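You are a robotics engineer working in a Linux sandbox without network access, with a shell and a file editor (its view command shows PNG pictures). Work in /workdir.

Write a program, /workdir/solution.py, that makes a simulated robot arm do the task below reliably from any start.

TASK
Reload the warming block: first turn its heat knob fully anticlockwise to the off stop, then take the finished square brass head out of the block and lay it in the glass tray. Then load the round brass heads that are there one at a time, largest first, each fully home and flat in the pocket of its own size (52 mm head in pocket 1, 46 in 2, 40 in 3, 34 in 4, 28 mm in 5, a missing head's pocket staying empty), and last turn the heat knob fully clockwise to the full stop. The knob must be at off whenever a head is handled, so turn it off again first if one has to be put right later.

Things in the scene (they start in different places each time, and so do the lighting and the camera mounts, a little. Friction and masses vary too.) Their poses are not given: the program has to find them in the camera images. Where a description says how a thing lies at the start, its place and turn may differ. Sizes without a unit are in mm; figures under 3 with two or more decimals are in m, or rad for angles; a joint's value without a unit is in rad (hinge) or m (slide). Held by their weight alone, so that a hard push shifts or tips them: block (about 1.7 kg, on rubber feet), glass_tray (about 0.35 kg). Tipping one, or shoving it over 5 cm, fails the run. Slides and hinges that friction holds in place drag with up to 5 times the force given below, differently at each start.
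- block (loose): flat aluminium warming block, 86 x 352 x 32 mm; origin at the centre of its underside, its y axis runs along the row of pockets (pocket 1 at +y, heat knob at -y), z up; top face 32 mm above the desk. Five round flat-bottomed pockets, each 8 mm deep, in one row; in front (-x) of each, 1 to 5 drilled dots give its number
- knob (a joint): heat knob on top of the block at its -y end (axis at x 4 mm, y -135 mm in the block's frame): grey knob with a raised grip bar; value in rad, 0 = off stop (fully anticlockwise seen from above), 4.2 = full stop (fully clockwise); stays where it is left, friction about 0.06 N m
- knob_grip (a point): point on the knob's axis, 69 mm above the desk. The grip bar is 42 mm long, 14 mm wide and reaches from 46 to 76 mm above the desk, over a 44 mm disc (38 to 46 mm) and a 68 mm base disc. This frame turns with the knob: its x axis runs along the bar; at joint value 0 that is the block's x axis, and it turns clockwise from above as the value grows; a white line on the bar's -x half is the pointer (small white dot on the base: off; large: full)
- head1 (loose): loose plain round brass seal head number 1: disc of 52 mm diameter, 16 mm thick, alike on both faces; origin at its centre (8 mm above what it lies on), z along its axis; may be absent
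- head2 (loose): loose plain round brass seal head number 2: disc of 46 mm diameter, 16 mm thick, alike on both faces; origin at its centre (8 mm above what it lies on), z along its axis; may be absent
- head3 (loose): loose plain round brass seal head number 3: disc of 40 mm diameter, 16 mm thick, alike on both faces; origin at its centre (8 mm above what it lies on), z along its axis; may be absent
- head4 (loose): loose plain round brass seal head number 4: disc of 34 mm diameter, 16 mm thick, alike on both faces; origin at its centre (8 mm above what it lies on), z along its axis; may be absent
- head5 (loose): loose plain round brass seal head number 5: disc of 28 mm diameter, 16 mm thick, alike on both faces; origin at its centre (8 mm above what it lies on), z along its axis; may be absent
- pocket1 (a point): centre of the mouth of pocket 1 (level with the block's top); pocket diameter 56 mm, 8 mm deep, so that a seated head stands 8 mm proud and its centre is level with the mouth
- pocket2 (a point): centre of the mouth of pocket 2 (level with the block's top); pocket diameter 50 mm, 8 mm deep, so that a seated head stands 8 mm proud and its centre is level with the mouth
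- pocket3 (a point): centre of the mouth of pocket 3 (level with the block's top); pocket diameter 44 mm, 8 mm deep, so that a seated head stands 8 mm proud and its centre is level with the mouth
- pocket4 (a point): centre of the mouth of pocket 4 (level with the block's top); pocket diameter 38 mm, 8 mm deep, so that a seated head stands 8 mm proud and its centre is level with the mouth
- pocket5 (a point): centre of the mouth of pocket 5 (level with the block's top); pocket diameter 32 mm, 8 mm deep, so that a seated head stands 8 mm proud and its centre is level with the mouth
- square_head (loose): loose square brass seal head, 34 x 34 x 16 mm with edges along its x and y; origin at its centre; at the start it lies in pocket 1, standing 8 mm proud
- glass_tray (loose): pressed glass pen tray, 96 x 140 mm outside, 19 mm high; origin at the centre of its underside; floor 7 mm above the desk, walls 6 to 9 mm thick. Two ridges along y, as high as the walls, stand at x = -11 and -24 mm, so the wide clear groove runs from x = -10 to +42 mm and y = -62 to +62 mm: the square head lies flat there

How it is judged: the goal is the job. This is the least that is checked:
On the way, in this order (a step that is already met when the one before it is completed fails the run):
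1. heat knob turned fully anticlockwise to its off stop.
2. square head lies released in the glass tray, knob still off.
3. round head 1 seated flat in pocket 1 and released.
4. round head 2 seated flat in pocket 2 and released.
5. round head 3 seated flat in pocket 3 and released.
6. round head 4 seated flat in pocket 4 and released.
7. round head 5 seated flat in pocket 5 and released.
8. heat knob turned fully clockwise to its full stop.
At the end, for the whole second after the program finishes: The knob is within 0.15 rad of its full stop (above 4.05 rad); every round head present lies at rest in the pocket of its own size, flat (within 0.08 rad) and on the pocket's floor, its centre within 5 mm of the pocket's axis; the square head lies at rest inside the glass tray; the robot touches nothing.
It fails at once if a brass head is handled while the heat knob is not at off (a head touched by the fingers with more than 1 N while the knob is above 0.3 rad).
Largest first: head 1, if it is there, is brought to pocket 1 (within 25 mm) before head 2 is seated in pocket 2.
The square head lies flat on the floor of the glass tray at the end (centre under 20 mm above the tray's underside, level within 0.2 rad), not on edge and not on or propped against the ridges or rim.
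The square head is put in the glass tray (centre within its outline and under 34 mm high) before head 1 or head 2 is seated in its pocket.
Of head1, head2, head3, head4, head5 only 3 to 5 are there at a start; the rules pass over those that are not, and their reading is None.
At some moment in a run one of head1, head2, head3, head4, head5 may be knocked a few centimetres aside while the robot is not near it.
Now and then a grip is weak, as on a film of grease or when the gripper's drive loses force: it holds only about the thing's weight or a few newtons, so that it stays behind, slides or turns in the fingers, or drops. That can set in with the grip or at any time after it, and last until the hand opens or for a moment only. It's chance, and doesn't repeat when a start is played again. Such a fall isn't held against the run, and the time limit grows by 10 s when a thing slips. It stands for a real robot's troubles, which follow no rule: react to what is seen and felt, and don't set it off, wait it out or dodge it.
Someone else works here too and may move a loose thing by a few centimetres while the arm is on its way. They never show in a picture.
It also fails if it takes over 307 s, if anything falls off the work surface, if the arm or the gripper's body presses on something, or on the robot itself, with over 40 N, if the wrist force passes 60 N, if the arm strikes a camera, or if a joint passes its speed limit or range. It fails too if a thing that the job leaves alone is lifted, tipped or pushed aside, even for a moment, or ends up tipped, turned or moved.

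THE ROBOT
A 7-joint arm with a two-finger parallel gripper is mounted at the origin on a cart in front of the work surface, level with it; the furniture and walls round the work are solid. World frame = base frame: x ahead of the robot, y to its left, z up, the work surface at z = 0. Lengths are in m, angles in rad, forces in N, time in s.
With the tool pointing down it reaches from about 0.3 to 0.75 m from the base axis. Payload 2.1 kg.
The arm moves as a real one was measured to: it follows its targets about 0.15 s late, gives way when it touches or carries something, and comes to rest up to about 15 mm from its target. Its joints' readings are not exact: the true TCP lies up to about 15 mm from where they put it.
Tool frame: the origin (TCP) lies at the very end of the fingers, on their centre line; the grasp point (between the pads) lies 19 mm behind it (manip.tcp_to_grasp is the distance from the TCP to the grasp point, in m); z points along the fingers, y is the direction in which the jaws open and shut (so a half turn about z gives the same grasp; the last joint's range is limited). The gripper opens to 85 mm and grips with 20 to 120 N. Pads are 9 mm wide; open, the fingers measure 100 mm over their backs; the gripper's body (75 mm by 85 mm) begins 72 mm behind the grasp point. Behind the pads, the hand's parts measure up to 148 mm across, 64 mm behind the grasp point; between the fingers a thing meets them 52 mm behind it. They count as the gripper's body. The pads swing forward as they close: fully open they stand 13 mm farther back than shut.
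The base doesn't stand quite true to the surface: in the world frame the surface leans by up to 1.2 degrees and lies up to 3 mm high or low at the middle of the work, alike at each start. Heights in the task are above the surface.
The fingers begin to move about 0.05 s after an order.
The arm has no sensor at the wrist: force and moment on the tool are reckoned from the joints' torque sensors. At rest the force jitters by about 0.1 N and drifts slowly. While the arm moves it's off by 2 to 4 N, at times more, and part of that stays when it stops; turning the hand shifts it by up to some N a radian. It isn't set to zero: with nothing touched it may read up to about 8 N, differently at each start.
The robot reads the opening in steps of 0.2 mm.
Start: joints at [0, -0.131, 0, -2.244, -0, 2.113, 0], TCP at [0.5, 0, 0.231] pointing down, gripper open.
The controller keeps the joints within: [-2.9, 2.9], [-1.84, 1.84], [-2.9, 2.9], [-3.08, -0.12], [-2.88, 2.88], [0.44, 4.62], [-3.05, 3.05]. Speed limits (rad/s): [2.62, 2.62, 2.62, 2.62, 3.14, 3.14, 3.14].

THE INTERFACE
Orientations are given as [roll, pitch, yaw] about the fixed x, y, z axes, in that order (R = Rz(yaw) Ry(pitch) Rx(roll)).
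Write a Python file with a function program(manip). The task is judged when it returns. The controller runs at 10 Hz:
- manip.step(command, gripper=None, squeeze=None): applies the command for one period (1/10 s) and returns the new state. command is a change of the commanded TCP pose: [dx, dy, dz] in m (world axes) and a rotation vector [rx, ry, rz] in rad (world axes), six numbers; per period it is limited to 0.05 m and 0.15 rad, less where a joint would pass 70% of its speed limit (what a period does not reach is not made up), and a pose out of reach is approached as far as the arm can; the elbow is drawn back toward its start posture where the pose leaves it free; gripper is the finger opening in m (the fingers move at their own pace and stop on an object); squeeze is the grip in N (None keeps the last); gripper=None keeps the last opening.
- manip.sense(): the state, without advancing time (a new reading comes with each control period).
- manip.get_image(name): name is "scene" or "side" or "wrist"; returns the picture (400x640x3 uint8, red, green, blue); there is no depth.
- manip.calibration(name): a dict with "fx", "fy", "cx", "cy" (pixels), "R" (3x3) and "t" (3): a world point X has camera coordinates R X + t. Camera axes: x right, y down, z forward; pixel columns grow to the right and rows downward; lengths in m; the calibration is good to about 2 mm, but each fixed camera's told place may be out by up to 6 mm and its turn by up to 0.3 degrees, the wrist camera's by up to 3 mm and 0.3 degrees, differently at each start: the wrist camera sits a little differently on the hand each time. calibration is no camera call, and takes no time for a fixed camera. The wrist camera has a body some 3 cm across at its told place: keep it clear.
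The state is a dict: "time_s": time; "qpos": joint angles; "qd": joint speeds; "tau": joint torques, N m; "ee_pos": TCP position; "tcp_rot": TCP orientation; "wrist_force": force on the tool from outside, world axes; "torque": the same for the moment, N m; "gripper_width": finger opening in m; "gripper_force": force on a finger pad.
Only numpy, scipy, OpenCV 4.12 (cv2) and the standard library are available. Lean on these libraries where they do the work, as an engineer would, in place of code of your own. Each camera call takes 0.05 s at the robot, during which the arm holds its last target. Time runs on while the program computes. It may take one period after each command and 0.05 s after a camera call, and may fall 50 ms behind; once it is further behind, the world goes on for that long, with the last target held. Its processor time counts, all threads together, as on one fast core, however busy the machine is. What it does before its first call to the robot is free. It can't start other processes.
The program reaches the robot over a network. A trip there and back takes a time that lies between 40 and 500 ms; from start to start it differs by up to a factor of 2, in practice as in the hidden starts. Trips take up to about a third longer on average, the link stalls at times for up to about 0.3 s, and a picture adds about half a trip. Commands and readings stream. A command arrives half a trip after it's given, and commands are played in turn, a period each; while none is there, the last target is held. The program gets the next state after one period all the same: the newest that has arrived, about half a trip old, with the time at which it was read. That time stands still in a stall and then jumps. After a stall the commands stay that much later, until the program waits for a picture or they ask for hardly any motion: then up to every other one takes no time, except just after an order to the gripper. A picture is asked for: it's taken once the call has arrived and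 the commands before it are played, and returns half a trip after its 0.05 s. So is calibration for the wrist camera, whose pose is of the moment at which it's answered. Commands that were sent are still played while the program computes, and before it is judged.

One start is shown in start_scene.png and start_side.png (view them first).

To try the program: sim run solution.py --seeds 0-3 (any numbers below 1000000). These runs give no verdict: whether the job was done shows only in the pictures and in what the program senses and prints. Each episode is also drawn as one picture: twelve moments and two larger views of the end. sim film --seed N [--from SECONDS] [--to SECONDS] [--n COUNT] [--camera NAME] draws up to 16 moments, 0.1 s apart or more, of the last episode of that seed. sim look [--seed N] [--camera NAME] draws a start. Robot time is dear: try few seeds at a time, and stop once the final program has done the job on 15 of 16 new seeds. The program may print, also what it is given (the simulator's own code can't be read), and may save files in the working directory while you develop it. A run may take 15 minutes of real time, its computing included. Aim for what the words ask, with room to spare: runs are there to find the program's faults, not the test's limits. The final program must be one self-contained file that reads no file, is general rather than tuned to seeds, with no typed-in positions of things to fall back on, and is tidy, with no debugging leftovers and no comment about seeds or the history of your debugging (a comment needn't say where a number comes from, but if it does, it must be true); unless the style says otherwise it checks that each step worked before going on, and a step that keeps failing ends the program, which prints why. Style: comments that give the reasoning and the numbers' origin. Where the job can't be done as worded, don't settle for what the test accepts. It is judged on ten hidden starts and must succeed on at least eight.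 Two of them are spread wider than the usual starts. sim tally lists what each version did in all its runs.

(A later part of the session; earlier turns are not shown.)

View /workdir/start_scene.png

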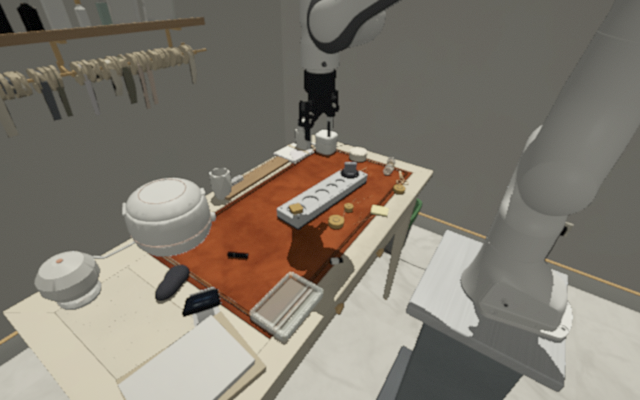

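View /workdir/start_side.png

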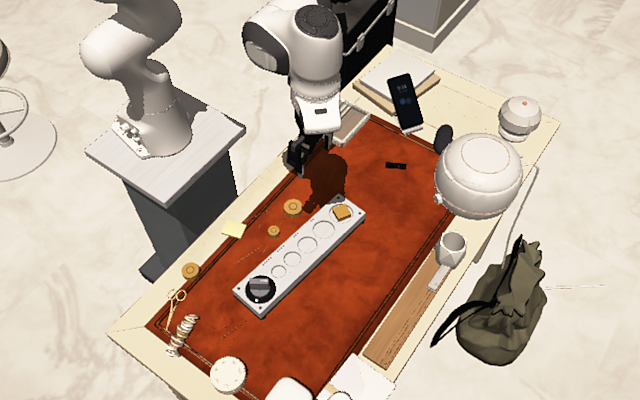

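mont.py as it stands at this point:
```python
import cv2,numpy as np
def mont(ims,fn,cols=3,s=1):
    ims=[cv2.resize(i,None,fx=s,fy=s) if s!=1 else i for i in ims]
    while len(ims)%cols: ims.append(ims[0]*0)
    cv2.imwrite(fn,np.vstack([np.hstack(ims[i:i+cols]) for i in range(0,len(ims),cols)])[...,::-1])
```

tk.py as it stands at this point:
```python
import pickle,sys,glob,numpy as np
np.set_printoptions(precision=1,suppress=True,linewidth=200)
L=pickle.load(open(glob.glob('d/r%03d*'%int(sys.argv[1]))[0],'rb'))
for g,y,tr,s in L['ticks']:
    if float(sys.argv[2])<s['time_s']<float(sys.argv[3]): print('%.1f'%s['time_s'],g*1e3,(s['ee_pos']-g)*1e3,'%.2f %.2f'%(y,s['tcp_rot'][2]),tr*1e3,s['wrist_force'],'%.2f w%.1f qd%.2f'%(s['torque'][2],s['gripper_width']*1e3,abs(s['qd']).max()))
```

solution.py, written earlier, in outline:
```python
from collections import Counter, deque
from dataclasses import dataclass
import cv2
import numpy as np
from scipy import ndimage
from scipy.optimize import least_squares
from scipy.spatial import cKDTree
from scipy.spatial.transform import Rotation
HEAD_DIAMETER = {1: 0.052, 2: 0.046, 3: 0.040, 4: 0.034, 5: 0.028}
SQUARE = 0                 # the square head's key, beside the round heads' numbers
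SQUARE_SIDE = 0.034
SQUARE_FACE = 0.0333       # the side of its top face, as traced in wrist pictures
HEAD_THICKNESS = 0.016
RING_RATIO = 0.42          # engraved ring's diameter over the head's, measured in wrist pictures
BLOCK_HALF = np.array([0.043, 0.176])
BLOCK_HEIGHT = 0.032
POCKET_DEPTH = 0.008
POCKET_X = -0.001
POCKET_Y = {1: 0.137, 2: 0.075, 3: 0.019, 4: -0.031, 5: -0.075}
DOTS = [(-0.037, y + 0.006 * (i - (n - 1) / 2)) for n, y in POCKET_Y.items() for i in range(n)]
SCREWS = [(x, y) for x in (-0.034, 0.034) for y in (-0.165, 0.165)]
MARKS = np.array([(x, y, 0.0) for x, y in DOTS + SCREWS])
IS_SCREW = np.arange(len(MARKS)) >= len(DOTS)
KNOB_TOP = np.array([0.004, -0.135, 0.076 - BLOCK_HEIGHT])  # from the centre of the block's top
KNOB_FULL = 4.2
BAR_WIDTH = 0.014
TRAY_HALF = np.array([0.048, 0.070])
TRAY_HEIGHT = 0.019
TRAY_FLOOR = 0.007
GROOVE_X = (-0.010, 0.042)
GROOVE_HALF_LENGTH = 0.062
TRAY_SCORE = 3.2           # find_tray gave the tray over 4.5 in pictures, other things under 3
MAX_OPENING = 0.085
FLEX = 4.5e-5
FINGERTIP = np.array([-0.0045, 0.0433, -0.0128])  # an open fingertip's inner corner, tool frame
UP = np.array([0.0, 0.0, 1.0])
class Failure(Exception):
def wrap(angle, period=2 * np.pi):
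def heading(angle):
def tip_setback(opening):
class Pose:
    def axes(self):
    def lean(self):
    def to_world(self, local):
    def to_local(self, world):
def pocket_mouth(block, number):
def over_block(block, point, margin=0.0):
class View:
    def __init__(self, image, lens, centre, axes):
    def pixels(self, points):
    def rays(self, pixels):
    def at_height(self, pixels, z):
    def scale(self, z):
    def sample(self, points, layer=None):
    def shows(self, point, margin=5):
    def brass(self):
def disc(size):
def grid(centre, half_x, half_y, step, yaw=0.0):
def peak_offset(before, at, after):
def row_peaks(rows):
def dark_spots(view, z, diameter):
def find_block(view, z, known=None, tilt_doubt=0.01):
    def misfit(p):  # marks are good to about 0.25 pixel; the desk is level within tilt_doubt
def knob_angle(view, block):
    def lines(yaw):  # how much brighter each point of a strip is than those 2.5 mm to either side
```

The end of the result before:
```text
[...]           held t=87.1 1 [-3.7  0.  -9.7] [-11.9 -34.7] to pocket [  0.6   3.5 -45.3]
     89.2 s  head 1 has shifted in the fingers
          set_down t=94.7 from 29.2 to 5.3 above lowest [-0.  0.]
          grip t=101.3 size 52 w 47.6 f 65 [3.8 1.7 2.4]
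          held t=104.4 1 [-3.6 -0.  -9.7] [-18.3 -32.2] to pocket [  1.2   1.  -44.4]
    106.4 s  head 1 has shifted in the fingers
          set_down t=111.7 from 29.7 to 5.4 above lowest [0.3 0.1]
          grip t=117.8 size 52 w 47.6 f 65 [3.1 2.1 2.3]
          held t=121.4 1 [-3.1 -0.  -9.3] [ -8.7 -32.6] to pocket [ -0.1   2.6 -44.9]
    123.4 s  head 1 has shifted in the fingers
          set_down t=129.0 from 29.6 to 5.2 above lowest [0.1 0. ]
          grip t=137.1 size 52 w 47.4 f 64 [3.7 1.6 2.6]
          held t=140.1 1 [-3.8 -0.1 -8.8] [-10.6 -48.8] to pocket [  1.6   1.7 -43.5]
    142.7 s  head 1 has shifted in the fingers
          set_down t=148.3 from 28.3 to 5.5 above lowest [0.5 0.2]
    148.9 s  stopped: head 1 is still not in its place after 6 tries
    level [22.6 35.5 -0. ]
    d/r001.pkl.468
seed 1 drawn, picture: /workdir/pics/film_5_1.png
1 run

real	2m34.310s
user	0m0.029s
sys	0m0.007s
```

```bash
cd /workdir; cat > vw.py <<'E'
import pickle,sys,glob
from solution import *
from mont import mont
np.set_printoptions(precision=1,suppress=True,linewidth=200)
def load(n):
    L=pickle.load(open(glob.glob('d/r%03d*'%n)[0],'rb'));V=[]
    for t,im,c,ax,p,R,w in L['views']:
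        v=View(im,L['lens'],c,ax);v.t,v.p,v.R,v.w=t,p,R,w;V.append(v)
    return L,V
if __name__=='__main__':
    L,V=load(int(sys.argv[1]));o=[]
    for v in V:
        if float(sys.argv[2])<=v.t<=float(sys.argv[3]): o.append(cv2.putText(v.image.copy(),'%.1f'%v.t,(5,390),0,.8,(0,255,255),2))
    mont(o[:15],'m.png')
E
python3 vw.py 1 14 72; python3 tk.py 1 19 24 | cut -c1-200 | awk 'NR%2==0'; python3 tk.py 1 44 53
```

View /workdir/m.png

```text
19.2 [ 628.7 -187.    68. ] [ 2.4 -1.   0.5] -1.92 -1.90 [ 3.4 -1.3  1.   0.   0.   0. ] [-9.3 -0.7  2.9] -0.52 w10.2 qd0.04
19.4 [ 628.7 -187.    68. ] [ 2.4 -1.   0.5] -1.87 -1.90 [ 3.4 -1.3  1.   0.   0.   0. ] [-8.5 -0.9  2.6] -0.50 w10.2 qd0.03
19.6 [ 628.7 -187.    68. ] [ 2.3 -1.   0.5] -1.76 -1.90 [ 3.4 -1.3  1.   0.   0.   0. ] [-8.3 -0.9  2.7] -0.67 w10.2 qd0.09
19.8 [ 628.7 -187.    68. ] [ 2.4 -1.   0.5] -1.58 -1.85 [ 3.4 -1.3  1.   0.   0.   0. ] [-7.6 -0.7  2.4] -0.75 w10.2 qd0.44
20.0 [ 628.7 -187.    68. ] [ 2.5 -1.1  0.5] -1.37 -1.71 [ 3.4 -1.3  1.   0.   0.   0. ] [-7.3 -0.4  1.8] -0.76 w10.2 qd0.76
20.2 [ 628.7 -187.    68. ] [ 2.8 -1.2  0.5] -1.12 -1.52 [ 3.4 -1.3  1.   0.   0.   0. ] [-7.7 -1.2  3.2] -0.83 w10.2 qd0.98
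20.4 [ 628.7 -187.    68. ] [ 3.1 -1.3  0.6] -0.87 -1.28 [ 3.4 -1.3  1.   0.   0.   0. ] [-4.9 -3.  -1.8] -0.77 w10.2 qd1.12
20.6 [ 628.7 -187.    68. ] [ 3.4 -1.3  0.6] -0.62 -1.03 [ 3.4 -1.3  1.   0.   0.   0. ] [-3.1 -4.1 -3. ] -0.69 w10.2 qd1.19
20.8 [ 628.7 -187.    68. ] [ 3.7 -1.2  0.6] -0.38 -0.79 [ 3.4 -1.3  1.   0.   0.   0. ] [-1.  -4.6 -2.3] -0.62 w10.2 qd1.18
21.0 [ 628.7 -187.    68. ] [ 4.  -1.1  0.6] -0.19 -0.54 [ 3.4 -1.3  1.   0.   0.   0. ] [-0.3 -3.1 -2.7] -0.55 w10.2 qd1.10
21.2 [ 628.7 -187.    68. ] [ 4.1 -0.9  0.6] -0.04 -0.33 [ 3.4 -1.3  1.   0.   0.   0. ] [ 1.  -2.7 -3.7] -0.48 w10.2 qd0.96
21.4 [ 628.7 -187.    68. ] [ 4.3 -0.7  0.5] 0.04 -0.15 [ 3.4 -1.3  1.   0.   0.   0. ] [ 1.9 -2.8 -2.4] -0.46 w10.2 qd0.72
21.6 [ 628.7 -187.    68. ] [ 4.3 -0.5  0.5] 0.05 -0.04 [ 3.4 -1.3  1.   0.   0.   0. ] [ 1.9 -2.9 -2.5] -0.47 w10.2 qd0.43
21.8 [ 628.7 -187.    68. ] [ 4.3 -0.5  0.5] 0.07 0.01 [ 3.4 -1.3  1.   0.   0.   0. ] [ 2.9 -1.  -2.4] -0.37 w10.2 qd0.11
22.0 [ 628.7 -187.    68. ] [ 4.3 -0.5  0.5] 0.10 0.03 [ 3.4 -1.3  1.   0.   0.   0. ] [ 1.8 -1.7 -3. ] -0.45 w10.2 qd0.11
22.2 [ 628.7 -187.    68. ] [ 4.3 -0.4  0.5] 0.13 0.05 [ 3.4 -1.3  1.   0.   0.   0. ] [ 1.7 -1.6 -2.7] -0.42 w10.2 qd0.15
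22.4 [ 628.7 -187.    68. ] [ 4.3 -0.4  0.4] 0.16 0.09 [ 3.4 -1.3  1.   0.   0.   0. ] [ 0.8 -0.9  1.9] -0.41 w10.2 qd0.15
22.6 [ 628.7 -187.    68. ] [ 4.3 -0.3  0.4] 0.19 0.12 [ 3.4 -1.3  1.   0.   0.   0. ] [0.1 0.6 2.9] -0.33 w10.2 qd0.16
22.8 [ 628.7 -187.    68. ] [ 4.3 -0.3  0.4] 0.22 0.15 [ 3.4 -1.3  1.   0.   0.   0. ] [1.4 0.  2.7] -0.36 w10.2 qd0.17
23.0 [ 628.7 -187.    68. ] [ 4.3 -0.3  0.4] 0.25 0.18 [ 3.4 -1.3  1.   0.   0.   0. ] [0.1 0.3 3.1] -0.50 w10.2 qd0.13
23.2 [ 628.7 -187.    68. ] [ 4.4 -0.2  0.4] 0.28 0.20 [ 3.4 -1.3  1.   0.   0.   0. ] [1.4 0.9 2.6] -0.67 w10.2 qd0.12
23.4 [ 628.7 -187.    68. ] [ 4.4 -0.2  0.4] 0.29 0.22 [ 3.4 -1.3  1.   0.   0.   0. ] [ 1.6 -0.5  1.9] -1.03 w10.2 qd0.12
23.6 [ 628.7 -187.    68. ] [ 3.6 -0.9 -0.3] 0.29 0.26 [ 3.4 -1.3  1.   0.   0.   0. ] [ 1.3 -1.5 -1. ] -0.12 w27.3 qd0.23
23.8 [ 628.7 -187.    68. ] [ 2.8 -3.2 -0.6] 0.29 0.28 [ 3.4 -1.3  1.   0.   0.   0. ] [ 1.6 -1.9 -1. ] -0.15 w57.4 qd0.04
44.1 [473.5 221.1 107.2] [0.3 3.4 2.4] 0.83 0.82 [-5.   1.   4.3  0.   0.   0. ] [2.2 0.9 0. ] -0.04 w84.9 qd0.00
44.3 [473.4 220.8 102.2] [0.3 3.7 7.4] 0.83 0.82 [-5.   0.2  4.2  0.   0.   0. ] [ 2.3  0.9 -0.6] -0.03 w74.1 qd0.01
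44.4 [473.3 220.5  96.3] [ 0.4  3.5 13.1] 0.83 0.82 [-5.1 -0.6  4.1  0.   0.   0. ] [ 1.6  1.5 -0.3] 0.03 w66.0 qd0.02
44.5 [473.2 220.2  91.3] [-1.2  1.6 16.1] 0.83 0.82 [-5.1 -1.3  4.1  0.   0.   0. ] [2.8 1.4 0.2] -0.02 w66.0 qd0.07
44.6 [473.2 220.   89.3] [-4.8 -1.6 13.6] 0.83 0.82 [-4.7 -1.5  4.   0.   0.   0. ] [ 3.6  0.4 -1.1] -0.11 w66.0 qd0.06
44.6 [473.2 220.   86.6] [-7.3 -3.8 11.7] 0.83 0.82 [-3.7 -0.9  3.9  0.   0.   0. ] [ 2.1  1.3 -1. ] 0.01 w66.0 qd0.08
44.8 [473.2 220.   79.6] [-7.8 -4.3 14.9] 0.83 0.82 [-2.7  0.1  3.4  0.   0.   0. ] [ 2.   1.2 -2. ] 0.00 w66.0 qd0.07
44.9 [473.2 220.   69.6] [-7.2 -3.9 21.8] 0.83 0.82 [-1.7  1.1  2.6  0.   0.   0. ] [ 1.9 -0.4  0.5] -0.10 w66.0 qd0.10
45.0 [473.2 220.   58.2] [-6.4 -3.3 28.5] 0.83 0.82 [-1.7  1.1  2.6  0.   0.   0. ] [2.8 1.  1. ] -0.04 w66.0 qd0.16
45.0 [473.2 220.   46.8] [-5.9 -2.5 31.2] 0.83 0.82 [-1.7  1.1  2.6  0.   0.   0. ] [ 2.9  1.7 -1.1] 0.02 w66.0 qd0.25
45.2 [473.2 220.   36.9] [-5.8 -2.3 28.4] 0.83 0.83 [-1.7  1.1  2.6  0.   0.   0. ] [3.2 1.2 0.8] -0.05 w66.0 qd0.28
45.2 [473.2 220.   29.9] [-5.8 -2.1 24.3] 0.83 0.83 [-1.7  1.1  2.6  0.   0.   0. ] [ 2.5  1.6 -0. ] 0.02 w66.0 qd0.27
45.4 [473.2 220.   27.2] [-5.7 -1.9 15.7] 0.83 0.83 [-1.7  1.1  2.6  0.   0.   0. ] [ 3.   1.1 -0.3] -0.06 w66.0 qd0.24
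45.4 [473.2 220.   27.2] [-5.6 -1.9  7.4] 0.83 0.83 [-0.7  1.6  3.6  0.   0.   0. ] [ 2.7  1.6 -1.4] -0.00 w66.0 qd0.18
45.5 [473.2 220.   27.2] [-5.4 -1.8  1.6] 0.83 0.83 [0.3 2.1 4.1 0.  0.  0. ] [ 2.7  1.2 -0.9] -0.02 w66.0 qd0.09
45.6 [473.2 220.   27.2] [-4.4 -1.4  1.2] 0.83 0.83 [1.3 2.6 4.4 0.  0.  0. ] [ 1.5  0.7 -1.6] -0.03 w66.0 qd0.04
45.8 [473.2 220.   27.2] [-2.2 -0.3  2.7] 0.83 0.83 [2.3 2.9 4.1 0.  0.  0. ] [ 2.4  0.3 -0.6] -0.07 w66.0 qd0.04
45.8 [473.2 220.   27.2] [-0.6  0.3  3.8] 0.83 0.83 [2.8 3.  3.4 0.  0.  0. ] [ 2.2  0.8 -0.2] -0.03 w66.0 qd0.02
46.0 [473.2 220.   27.2] [-0.1  0.4  4.1] 0.83 0.83 [3.  2.9 2.5 0.  0.  0. ] [ 1.   1.6 -0.4] 0.09 w66.0 qd0.00
46.0 [473.2 220.   27.2] [-0.1  0.1  3.9] 0.83 0.83 [3.  2.8 1.5 0.  0.  0. ] [ 0.6  1.7 -0.8] 0.08 w66.0 qd0.01
46.1 [473.2 220.   27.2] [-0.4 -0.2  3.2] 0.83 0.83 [3.  2.8 0.5 0.  0.  0. ] [ 1.6  1.5 -1.1] 0.05 w66.0 qd0.02
46.2 [473.2 220.   27.2] [-1.  -0.6  2. ] 0.83 0.83 [ 3.1  2.8 -0.3  0.   0.   0. ] [ 1.6  0.8 -0.3] 0.00 w66.0 qd0.02
46.4 [473.2 220.   27.2] [-1.5 -0.8  0.7] 0.83 0.83 [ 3.3  3.  -0.8  0.   0.   0. ] [2.6 0.6 0.1] -0.07 w66.0 qd0.02
46.6 [473.3 219.9  25.2] [-1.6 -0.4  1.5] 0.83 0.83 [ 3.7  3.2 -0.7  0.   0.   0. ] [ 2.3  0.3 -0.9] -0.06 w66.0 qd0.00
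46.7 [473.6 219.6  20.4] [-1.8 -0.1  6.3] 0.83 0.83 [ 4.1  3.3 -0.6  0.   0.   0. ] [ 2.4  0.6 -0.6] -0.04 w66.0 qd0.00
46.8 [474.  219.3  14.7] [-2.   0.1 11.6] 0.83 0.83 [ 4.4  3.4 -0.5  0.   0.   0. ] [ 2.5  0.9 -0.4] -0.05 w66.0 qd0.03
46.9 [474.3 219.    9.9] [-2.1  0.2 14.4] 0.83 0.83 [ 4.7  3.6 -0.2  0.   0.   0. ] [2.3 1.3 0.1] -0.00 w66.0 qd0.08
47.0 [474.5 218.9   7.9] [-2.2 -0.3 11.1] 0.83 0.83 [ 5.   3.8 -0.   0.   0.   0. ] [ 2.8  1.3 -0.6] -0.04 w66.0 qd0.14
47.1 [474.5 218.9   7.9] [-1.8 -0.6  5.2] 0.83 0.83 [5.4 4.  0.3 0.  0.  0. ] [ 3.   2.1 -0.4] 0.02 w66.0 qd0.15
47.2 [474.5 218.9   7.9] [-0.9 -0.3  0.9] 0.83 0.83 [5.7 4.3 0.7 0.  0.  0. ] [ 2.4  0.4 -1.7] -0.07 w66.0 qd0.09
47.3 [474.5 218.9   7.9] [ 0.5  0.4 -0.2] 0.83 0.83 [5.9 4.4 1.  0.  0.  0. ] [ 1.7  1.  -2.2] 0.00 w66.0 qd0.04
47.4 [474.5 218.9   7.9] [2.1 1.4 0.7] 0.83 0.83 [5.9 4.4 1.  0.  0.  0. ] [ 2.   0.1 -0.1] -0.08 w66.0 qd0.02
47.5 [474.5 218.9   7.9] [2.8 1.8 1.2] 0.83 0.83 [5.9 4.4 1.  0.  0.  0. ] [ 2.1  0.8 -0.1] -0.04 w56.3 qd0.00
47.6 [474.5 218.9   7.9] [3.9 2.4 2.8] 0.83 0.83 [5.9 4.4 1.  0.  0.  0. ] [ 3.8  1.1 -1.4] -0.06 w47.6 qd0.02
47.7 [474.5 218.9   7.9] [3.7 2.2 2.1] 0.83 0.83 [5.9 4.4 1.  0.  0.  0. ] [2.4 0.4 1.7] -0.06 w47.6 qd0.01
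47.8 [474.5 218.9   7.9] [3.7 2.2 2.1] 0.83 0.83 [5.9 4.4 1.  0.  0.  0. ] [2.5 0.5 3.1] -0.06 w47.6 qd0.00
47.9 [474.5 218.9  10.9] [ 3.7  2.2 -0.8] 0.83 0.83 [5.  3.8 0.4 0.  0.  0. ] [2.5 0.6 3. ] -0.05 w47.6 qd0.00
48.0 [474.5 218.9  18.8] [ 3.7  2.2 -8.7] 0.83 0.83 [ 4.   3.3 -0.1  0.   0.   0. ] [2.6 0.9 3. ] -0.05 w47.6 qd0.00
48.1 [474.5 218.9  29.9] [  3.8   2.2 -19.7] 0.83 0.83 [ 3.1  2.7 -0.6  0.   0.   0. ] [3.  1.1 0.5] -0.06 w47.6 qd0.00
48.2 [474.5 218.9  42.6] [  4.1   2.3 -31.9] 0.83 0.83 [ 3.1  2.7 -0.6  0.   0.   0. ] [ 3.5  1.  -3.4] -0.07 w47.6 qd0.03
48.3 [474.5 218.9  55.3] [  6.7   3.4 -39.9] 0.83 0.83 [ 3.1  2.7 -0.6  0.   0.   0. ] [ 2.   0.7 -3.9] -0.03 w47.6 qd0.15
48.4 [474.5 218.9  66.4] [ 10.3   5.1 -39.9] 0.83 0.83 [ 3.1  2.7 -0.6  0.   0.   0. ] [ 2.3  1.7 -3.4] 0.03 w47.6 qd0.30
48.5 [474.5 218.9  74.3] [ 11.5   5.8 -32.9] 0.83 0.82 [ 3.1  2.7 -0.6  0.   0.   0. ] [ 2.7  0.8 -3.2] -0.07 w47.6 qd0.36
48.6 [474.5 218.9  77.3] [ 11.4   5.8 -19.8] 0.83 0.82 [ 3.1  2.7 -0.6  0.   0.   0. ] [ 1.6  2.  -2.2] 0.08 w47.6 qd0.31
48.7 [476.5 216.7  77.3] [ 8.7  7.7 -9.5] 0.83 0.82 [ 2.1  1.7 -1.2  0.   0.   0. ] [ 2.4  1.3 -2.2] -0.01 w47.6 qd0.21
48.8 [482.1 210.4  77.3] [ 2.3 13.2 -3.7] 0.83 0.82 [ 1.1  0.7 -1.5  0.   0.   0. ] [ 2.9  1.5 -1.7] -0.04 w47.6 qd0.07
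48.9 [490.7 201.   77.3] [-6.8 20.  -4.2] 0.83 0.82 [ 0.1 -0.3 -1.3  0.   0.   0. ] [ 2.1  2.1 -2.2] 0.02 w47.6 qd0.08
49.0 [501.5 189.   77.3] [-16.4  24.1  -5.6] 0.83 0.82 [ 0.1 -0.3 -1.3  0.   0.   0. ] [ 2.   1.4 -2.7] -0.05 w47.6 qd0.19
49.1 [514.1 175.2  77.3] [-24.   26.5  -5.5] 0.83 0.82 [ 0.1 -0.3 -1.3  0.   0.   0. ] [ 1.9  0.7 -2.8] -0.07 w47.6 qd0.26
49.2 [527.5 160.3  77.3] [-30.2  29.3  -4.2] 0.83 0.82 [ 0.1 -0.3 -1.3  0.   0.   0. ] [ 1.4  2.9 -2.6] 0.13 w47.6 qd0.33
49.3 [541.4 145.1  77.3] [-32.1  30.8  -1.8] 0.83 0.82 [ 0.1 -0.3 -1.3  0.   0.   0. ] [ 1.4  1.3 -4.1] 0.01 w47.6 qd0.38
49.4 [554.9 130.2  77.3] [-31.9  30.7  -0.4] 0.83 0.82 [ 0.1 -0.3 -1.3  0.   0.   0. ] [ 1.6  1.5 -3.1] 0.03 w47.6 qd0.40
49.5 [567.4 116.4  77.3] [-33.   31.4  -0.5] 0.83 0.82 [ 0.1 -0.3 -1.3  0.   0.   0. ] [ 1.5  0.4 -1.7] -0.04 w47.6 qd0.40
49.6 [578.2 104.4  77.3] [-29.   26.6  -1.1] 0.83 0.82 [ 0.1 -0.3 -1.3  0.   0.   0. ] [ 2.6  1.  -1.2] -0.03 w47.6 qd0.37
49.7 [586.8  94.9  77.3] [-23.6  20.6  -1.8] 0.83 0.82 [ 0.1 -0.3 -1.3  0.   0.   0. ] [ 2.9 -0.1 -2.4] -0.09 w47.6 qd0.34
49.8 [592.4  88.7  77.3] [-16.8  13.4  -2.2] 0.83 0.82 [ 0.1 -0.3 -1.3  0.   0.   0. ] [ 2.9 -0.2 -1.9] -0.07 w47.6 qd0.31
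49.9 [594.5  86.5  77.3] [-10.2   6.7  -2.6] 0.83 0.82 [ 0.1 -0.3 -1.3  0.   0.   0. ] [ 1.1  1.1 -1.5] 0.11 w47.6 qd0.27
50.0 [594.5  86.5  77.3] [-3.8  0.2 -3. ] 0.83 0.82 [-0.9  0.7 -0.7  0.   0.   0. ] [ 3.6  0.8 -2.4] -0.03 w47.6 qd0.20
50.1 [594.5  86.5  77.3] [ 0.4 -3.4 -3.8] 0.83 0.82 [-1.9  1.7  0.1  0.   0.   0. ] [ 2.2  0.4 -2.2] 0.04 w47.6 qd0.09
50.2 [594.5  86.5  77.3] [ 0.6 -2.4 -4.2] 0.83 0.82 [-2.5  2.7  1.   0.   0.   0. ] [ 2.2 -0.  -1.5] -0.09 w47.6 qd0.04
50.3 [594.5  86.5  77.3] [-0.1  0.1 -4.3] 0.83 0.83 [-2.6  3.3  2.   0.   0.   0. ] [ 1.2  1.5 -2.4] 0.05 w47.6 qd0.04
50.4 [594.5  86.5  77.3] [-0.3  2.  -4.1] 0.83 0.83 [-2.6  3.3  3.   0.   0.   0. ] [ 2.5  0.8 -1.9] -0.04 w47.6 qd0.02
50.5 [594.5  86.5  77.3] [ 0.2  2.5 -3.4] 0.83 0.83 [-2.5  2.8  4.   0.   0.   0. ] [ 2.   0.4 -0.8] -0.06 w47.6 qd0.03
50.6 [594.5  86.5  77.3] [ 0.8  2.6 -2.6] 0.83 0.83 [-2.6  2.2  4.9  0.   0.   0. ] [ 2.6 -0.3 -1.1] -0.12 w47.6 qd0.03
50.7 [594.5  86.5  77.3] [ 1.3  2.2 -2. ] 0.83 0.83 [-2.8  1.5  5.5  0.   0.   0. ] [ 1.9  0.6 -1.8] -0.04 w47.6 qd0.02
50.8 [594.5  86.5  77.3] [ 1.7  1.  -1.6] 0.83 0.83 [-3.1  1.   6.   0.   0.   0. ] [ 2.9  0.9 -2.6] -0.05 w47.6 qd0.02
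51.1 [594.6  86.7  74.8] [ 1.4 -0.7  1.3] 0.83 0.82 [-3.5  1.1  6.3  0.   0.   0. ] [ 3.   2.3 -2.2] 0.04 w47.6 qd0.01
51.2 [594.9  87.1  69.1] [ 1.  -0.9  7.1] 0.83 0.82 [-3.9  1.2  6.6  0.   0.   0. ] [ 2.8  1.7 -3. ] 0.02 w47.6 qd0.01
51.3 [595.3  87.7  62.2] [ 0.2 -0.5 13.9] 0.83 0.83 [-4.3  1.3  6.9  0.   0.   0. ] [ 2.3  1.4 -2.5] 0.01 w47.6 qd0.03
51.4 [595.7  88.1  56.5] [-1.  -0.  18.8] 0.83 0.83 [-4.6  1.1  7.2  0.   0.   0. ] [ 2.   1.6 -2.2] 0.05 w47.6 qd0.03
51.5 [595.8  88.3  54.1] [-3.7  0.1 17.3] 0.83 0.83 [-4.6  0.8  7.1  0.   0.   0. ] [ 1.6  0.4 -1.7] -0.03 w47.6 qd0.08
51.6 [595.8  88.3  54.1] [-6.9 -0.3 10.3] 0.83 0.83 [-3.9  0.5  6.5  0.   0.   0. ] [ 2.6  1.7 -2.7] 0.00 w47.6 qd0.11
51.7 [595.8  88.3  54.1] [-9.1 -1.1  5.1] 0.83 0.83 [-2.9  0.4  6.   0.   0.   0. ] [ 2.5  1.7 -4.1] 0.02 w47.6 qd0.07
51.8 [595.8  88.3  54.1] [-10.2  -1.9   2.4] 0.83 0.83 [-1.9  0.6  5.3  0.   0.   0. ] [ 2.9  1.1 -2.7] -0.04 w47.6 qd0.03
51.9 [595.8  88.3  54.1] [-9.5 -2.   2.5] 0.83 0.83 [-0.9  1.1  4.7  0.   0.   0. ] [ 2.4  1.9 -2.9] 0.05 w47.6 qd0.03
52.0 [595.8  88.3  54.1] [-8.  -1.3  3.5] 0.83 0.83 [0.1 1.6 4.  0.  0.  0. ] [ 2.2  0.5 -3. ] -0.05 w47.6 qd0.03
52.1 [595.8  88.3  54.1] [-7.1 -0.3  3.4] 0.83 0.83 [1.1 2.  3.2 0.  0.  0. ] [ 2.5  0.5 -2.1] -0.05 w47.6 qd0.03
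52.2 [595.8  88.3  54.1] [-6.4  0.5  2.6] 0.83 0.83 [2.1 2.  2.3 0.  0.  0. ] [ 2.1  0.9 -3. ] -0.02 w47.6 qd0.04
52.3 [595.8  88.3  54.1] [-5.7  0.8  1.4] 0.83 0.83 [3.1 1.9 1.7 0.  0.  0. ] [ 2.1  0.4 -2.5] -0.07 w47.6 qd0.05
52.4 [595.8  88.3  54.1] [-4.6  0.6  0.1] 0.83 0.83 [4.1 1.7 1.3 0.  0.  0. ] [ 2.1  1.1 -2.6] -0.01 w47.6 qd0.05
52.5 [595.8  88.3  54.1] [-3.6  0.2 -0.6] 0.83 0.83 [5.1 1.6 1.3 0.  0.  0. ] [ 1.9  1.8 -2.8] 0.04 w47.6 qd0.04
52.6 [595.8  88.3  54.1] [-2.2 -0.2 -0.8] 0.83 0.83 [6.  1.5 1.4 0.  0.  0. ] [ 2.8  0.6 -1.9] -0.06 w47.6 qd0.04
52.7 [595.8  88.3  54.1] [-0.7 -0.2 -0.5] 0.83 0.83 [6.5 1.6 1.6 0.  0.  0. ] [ 1.5  1.6 -2.5] 0.06 w47.6 qd0.03
52.8 [595.8  88.3  54.1] [ 0.6  0.1 -0. ] 0.83 0.83 [6.7 1.6 1.8 0.  0.  0. ] [ 2.3  1.1 -2.8] -0.03 w47.6 qd0.02
```

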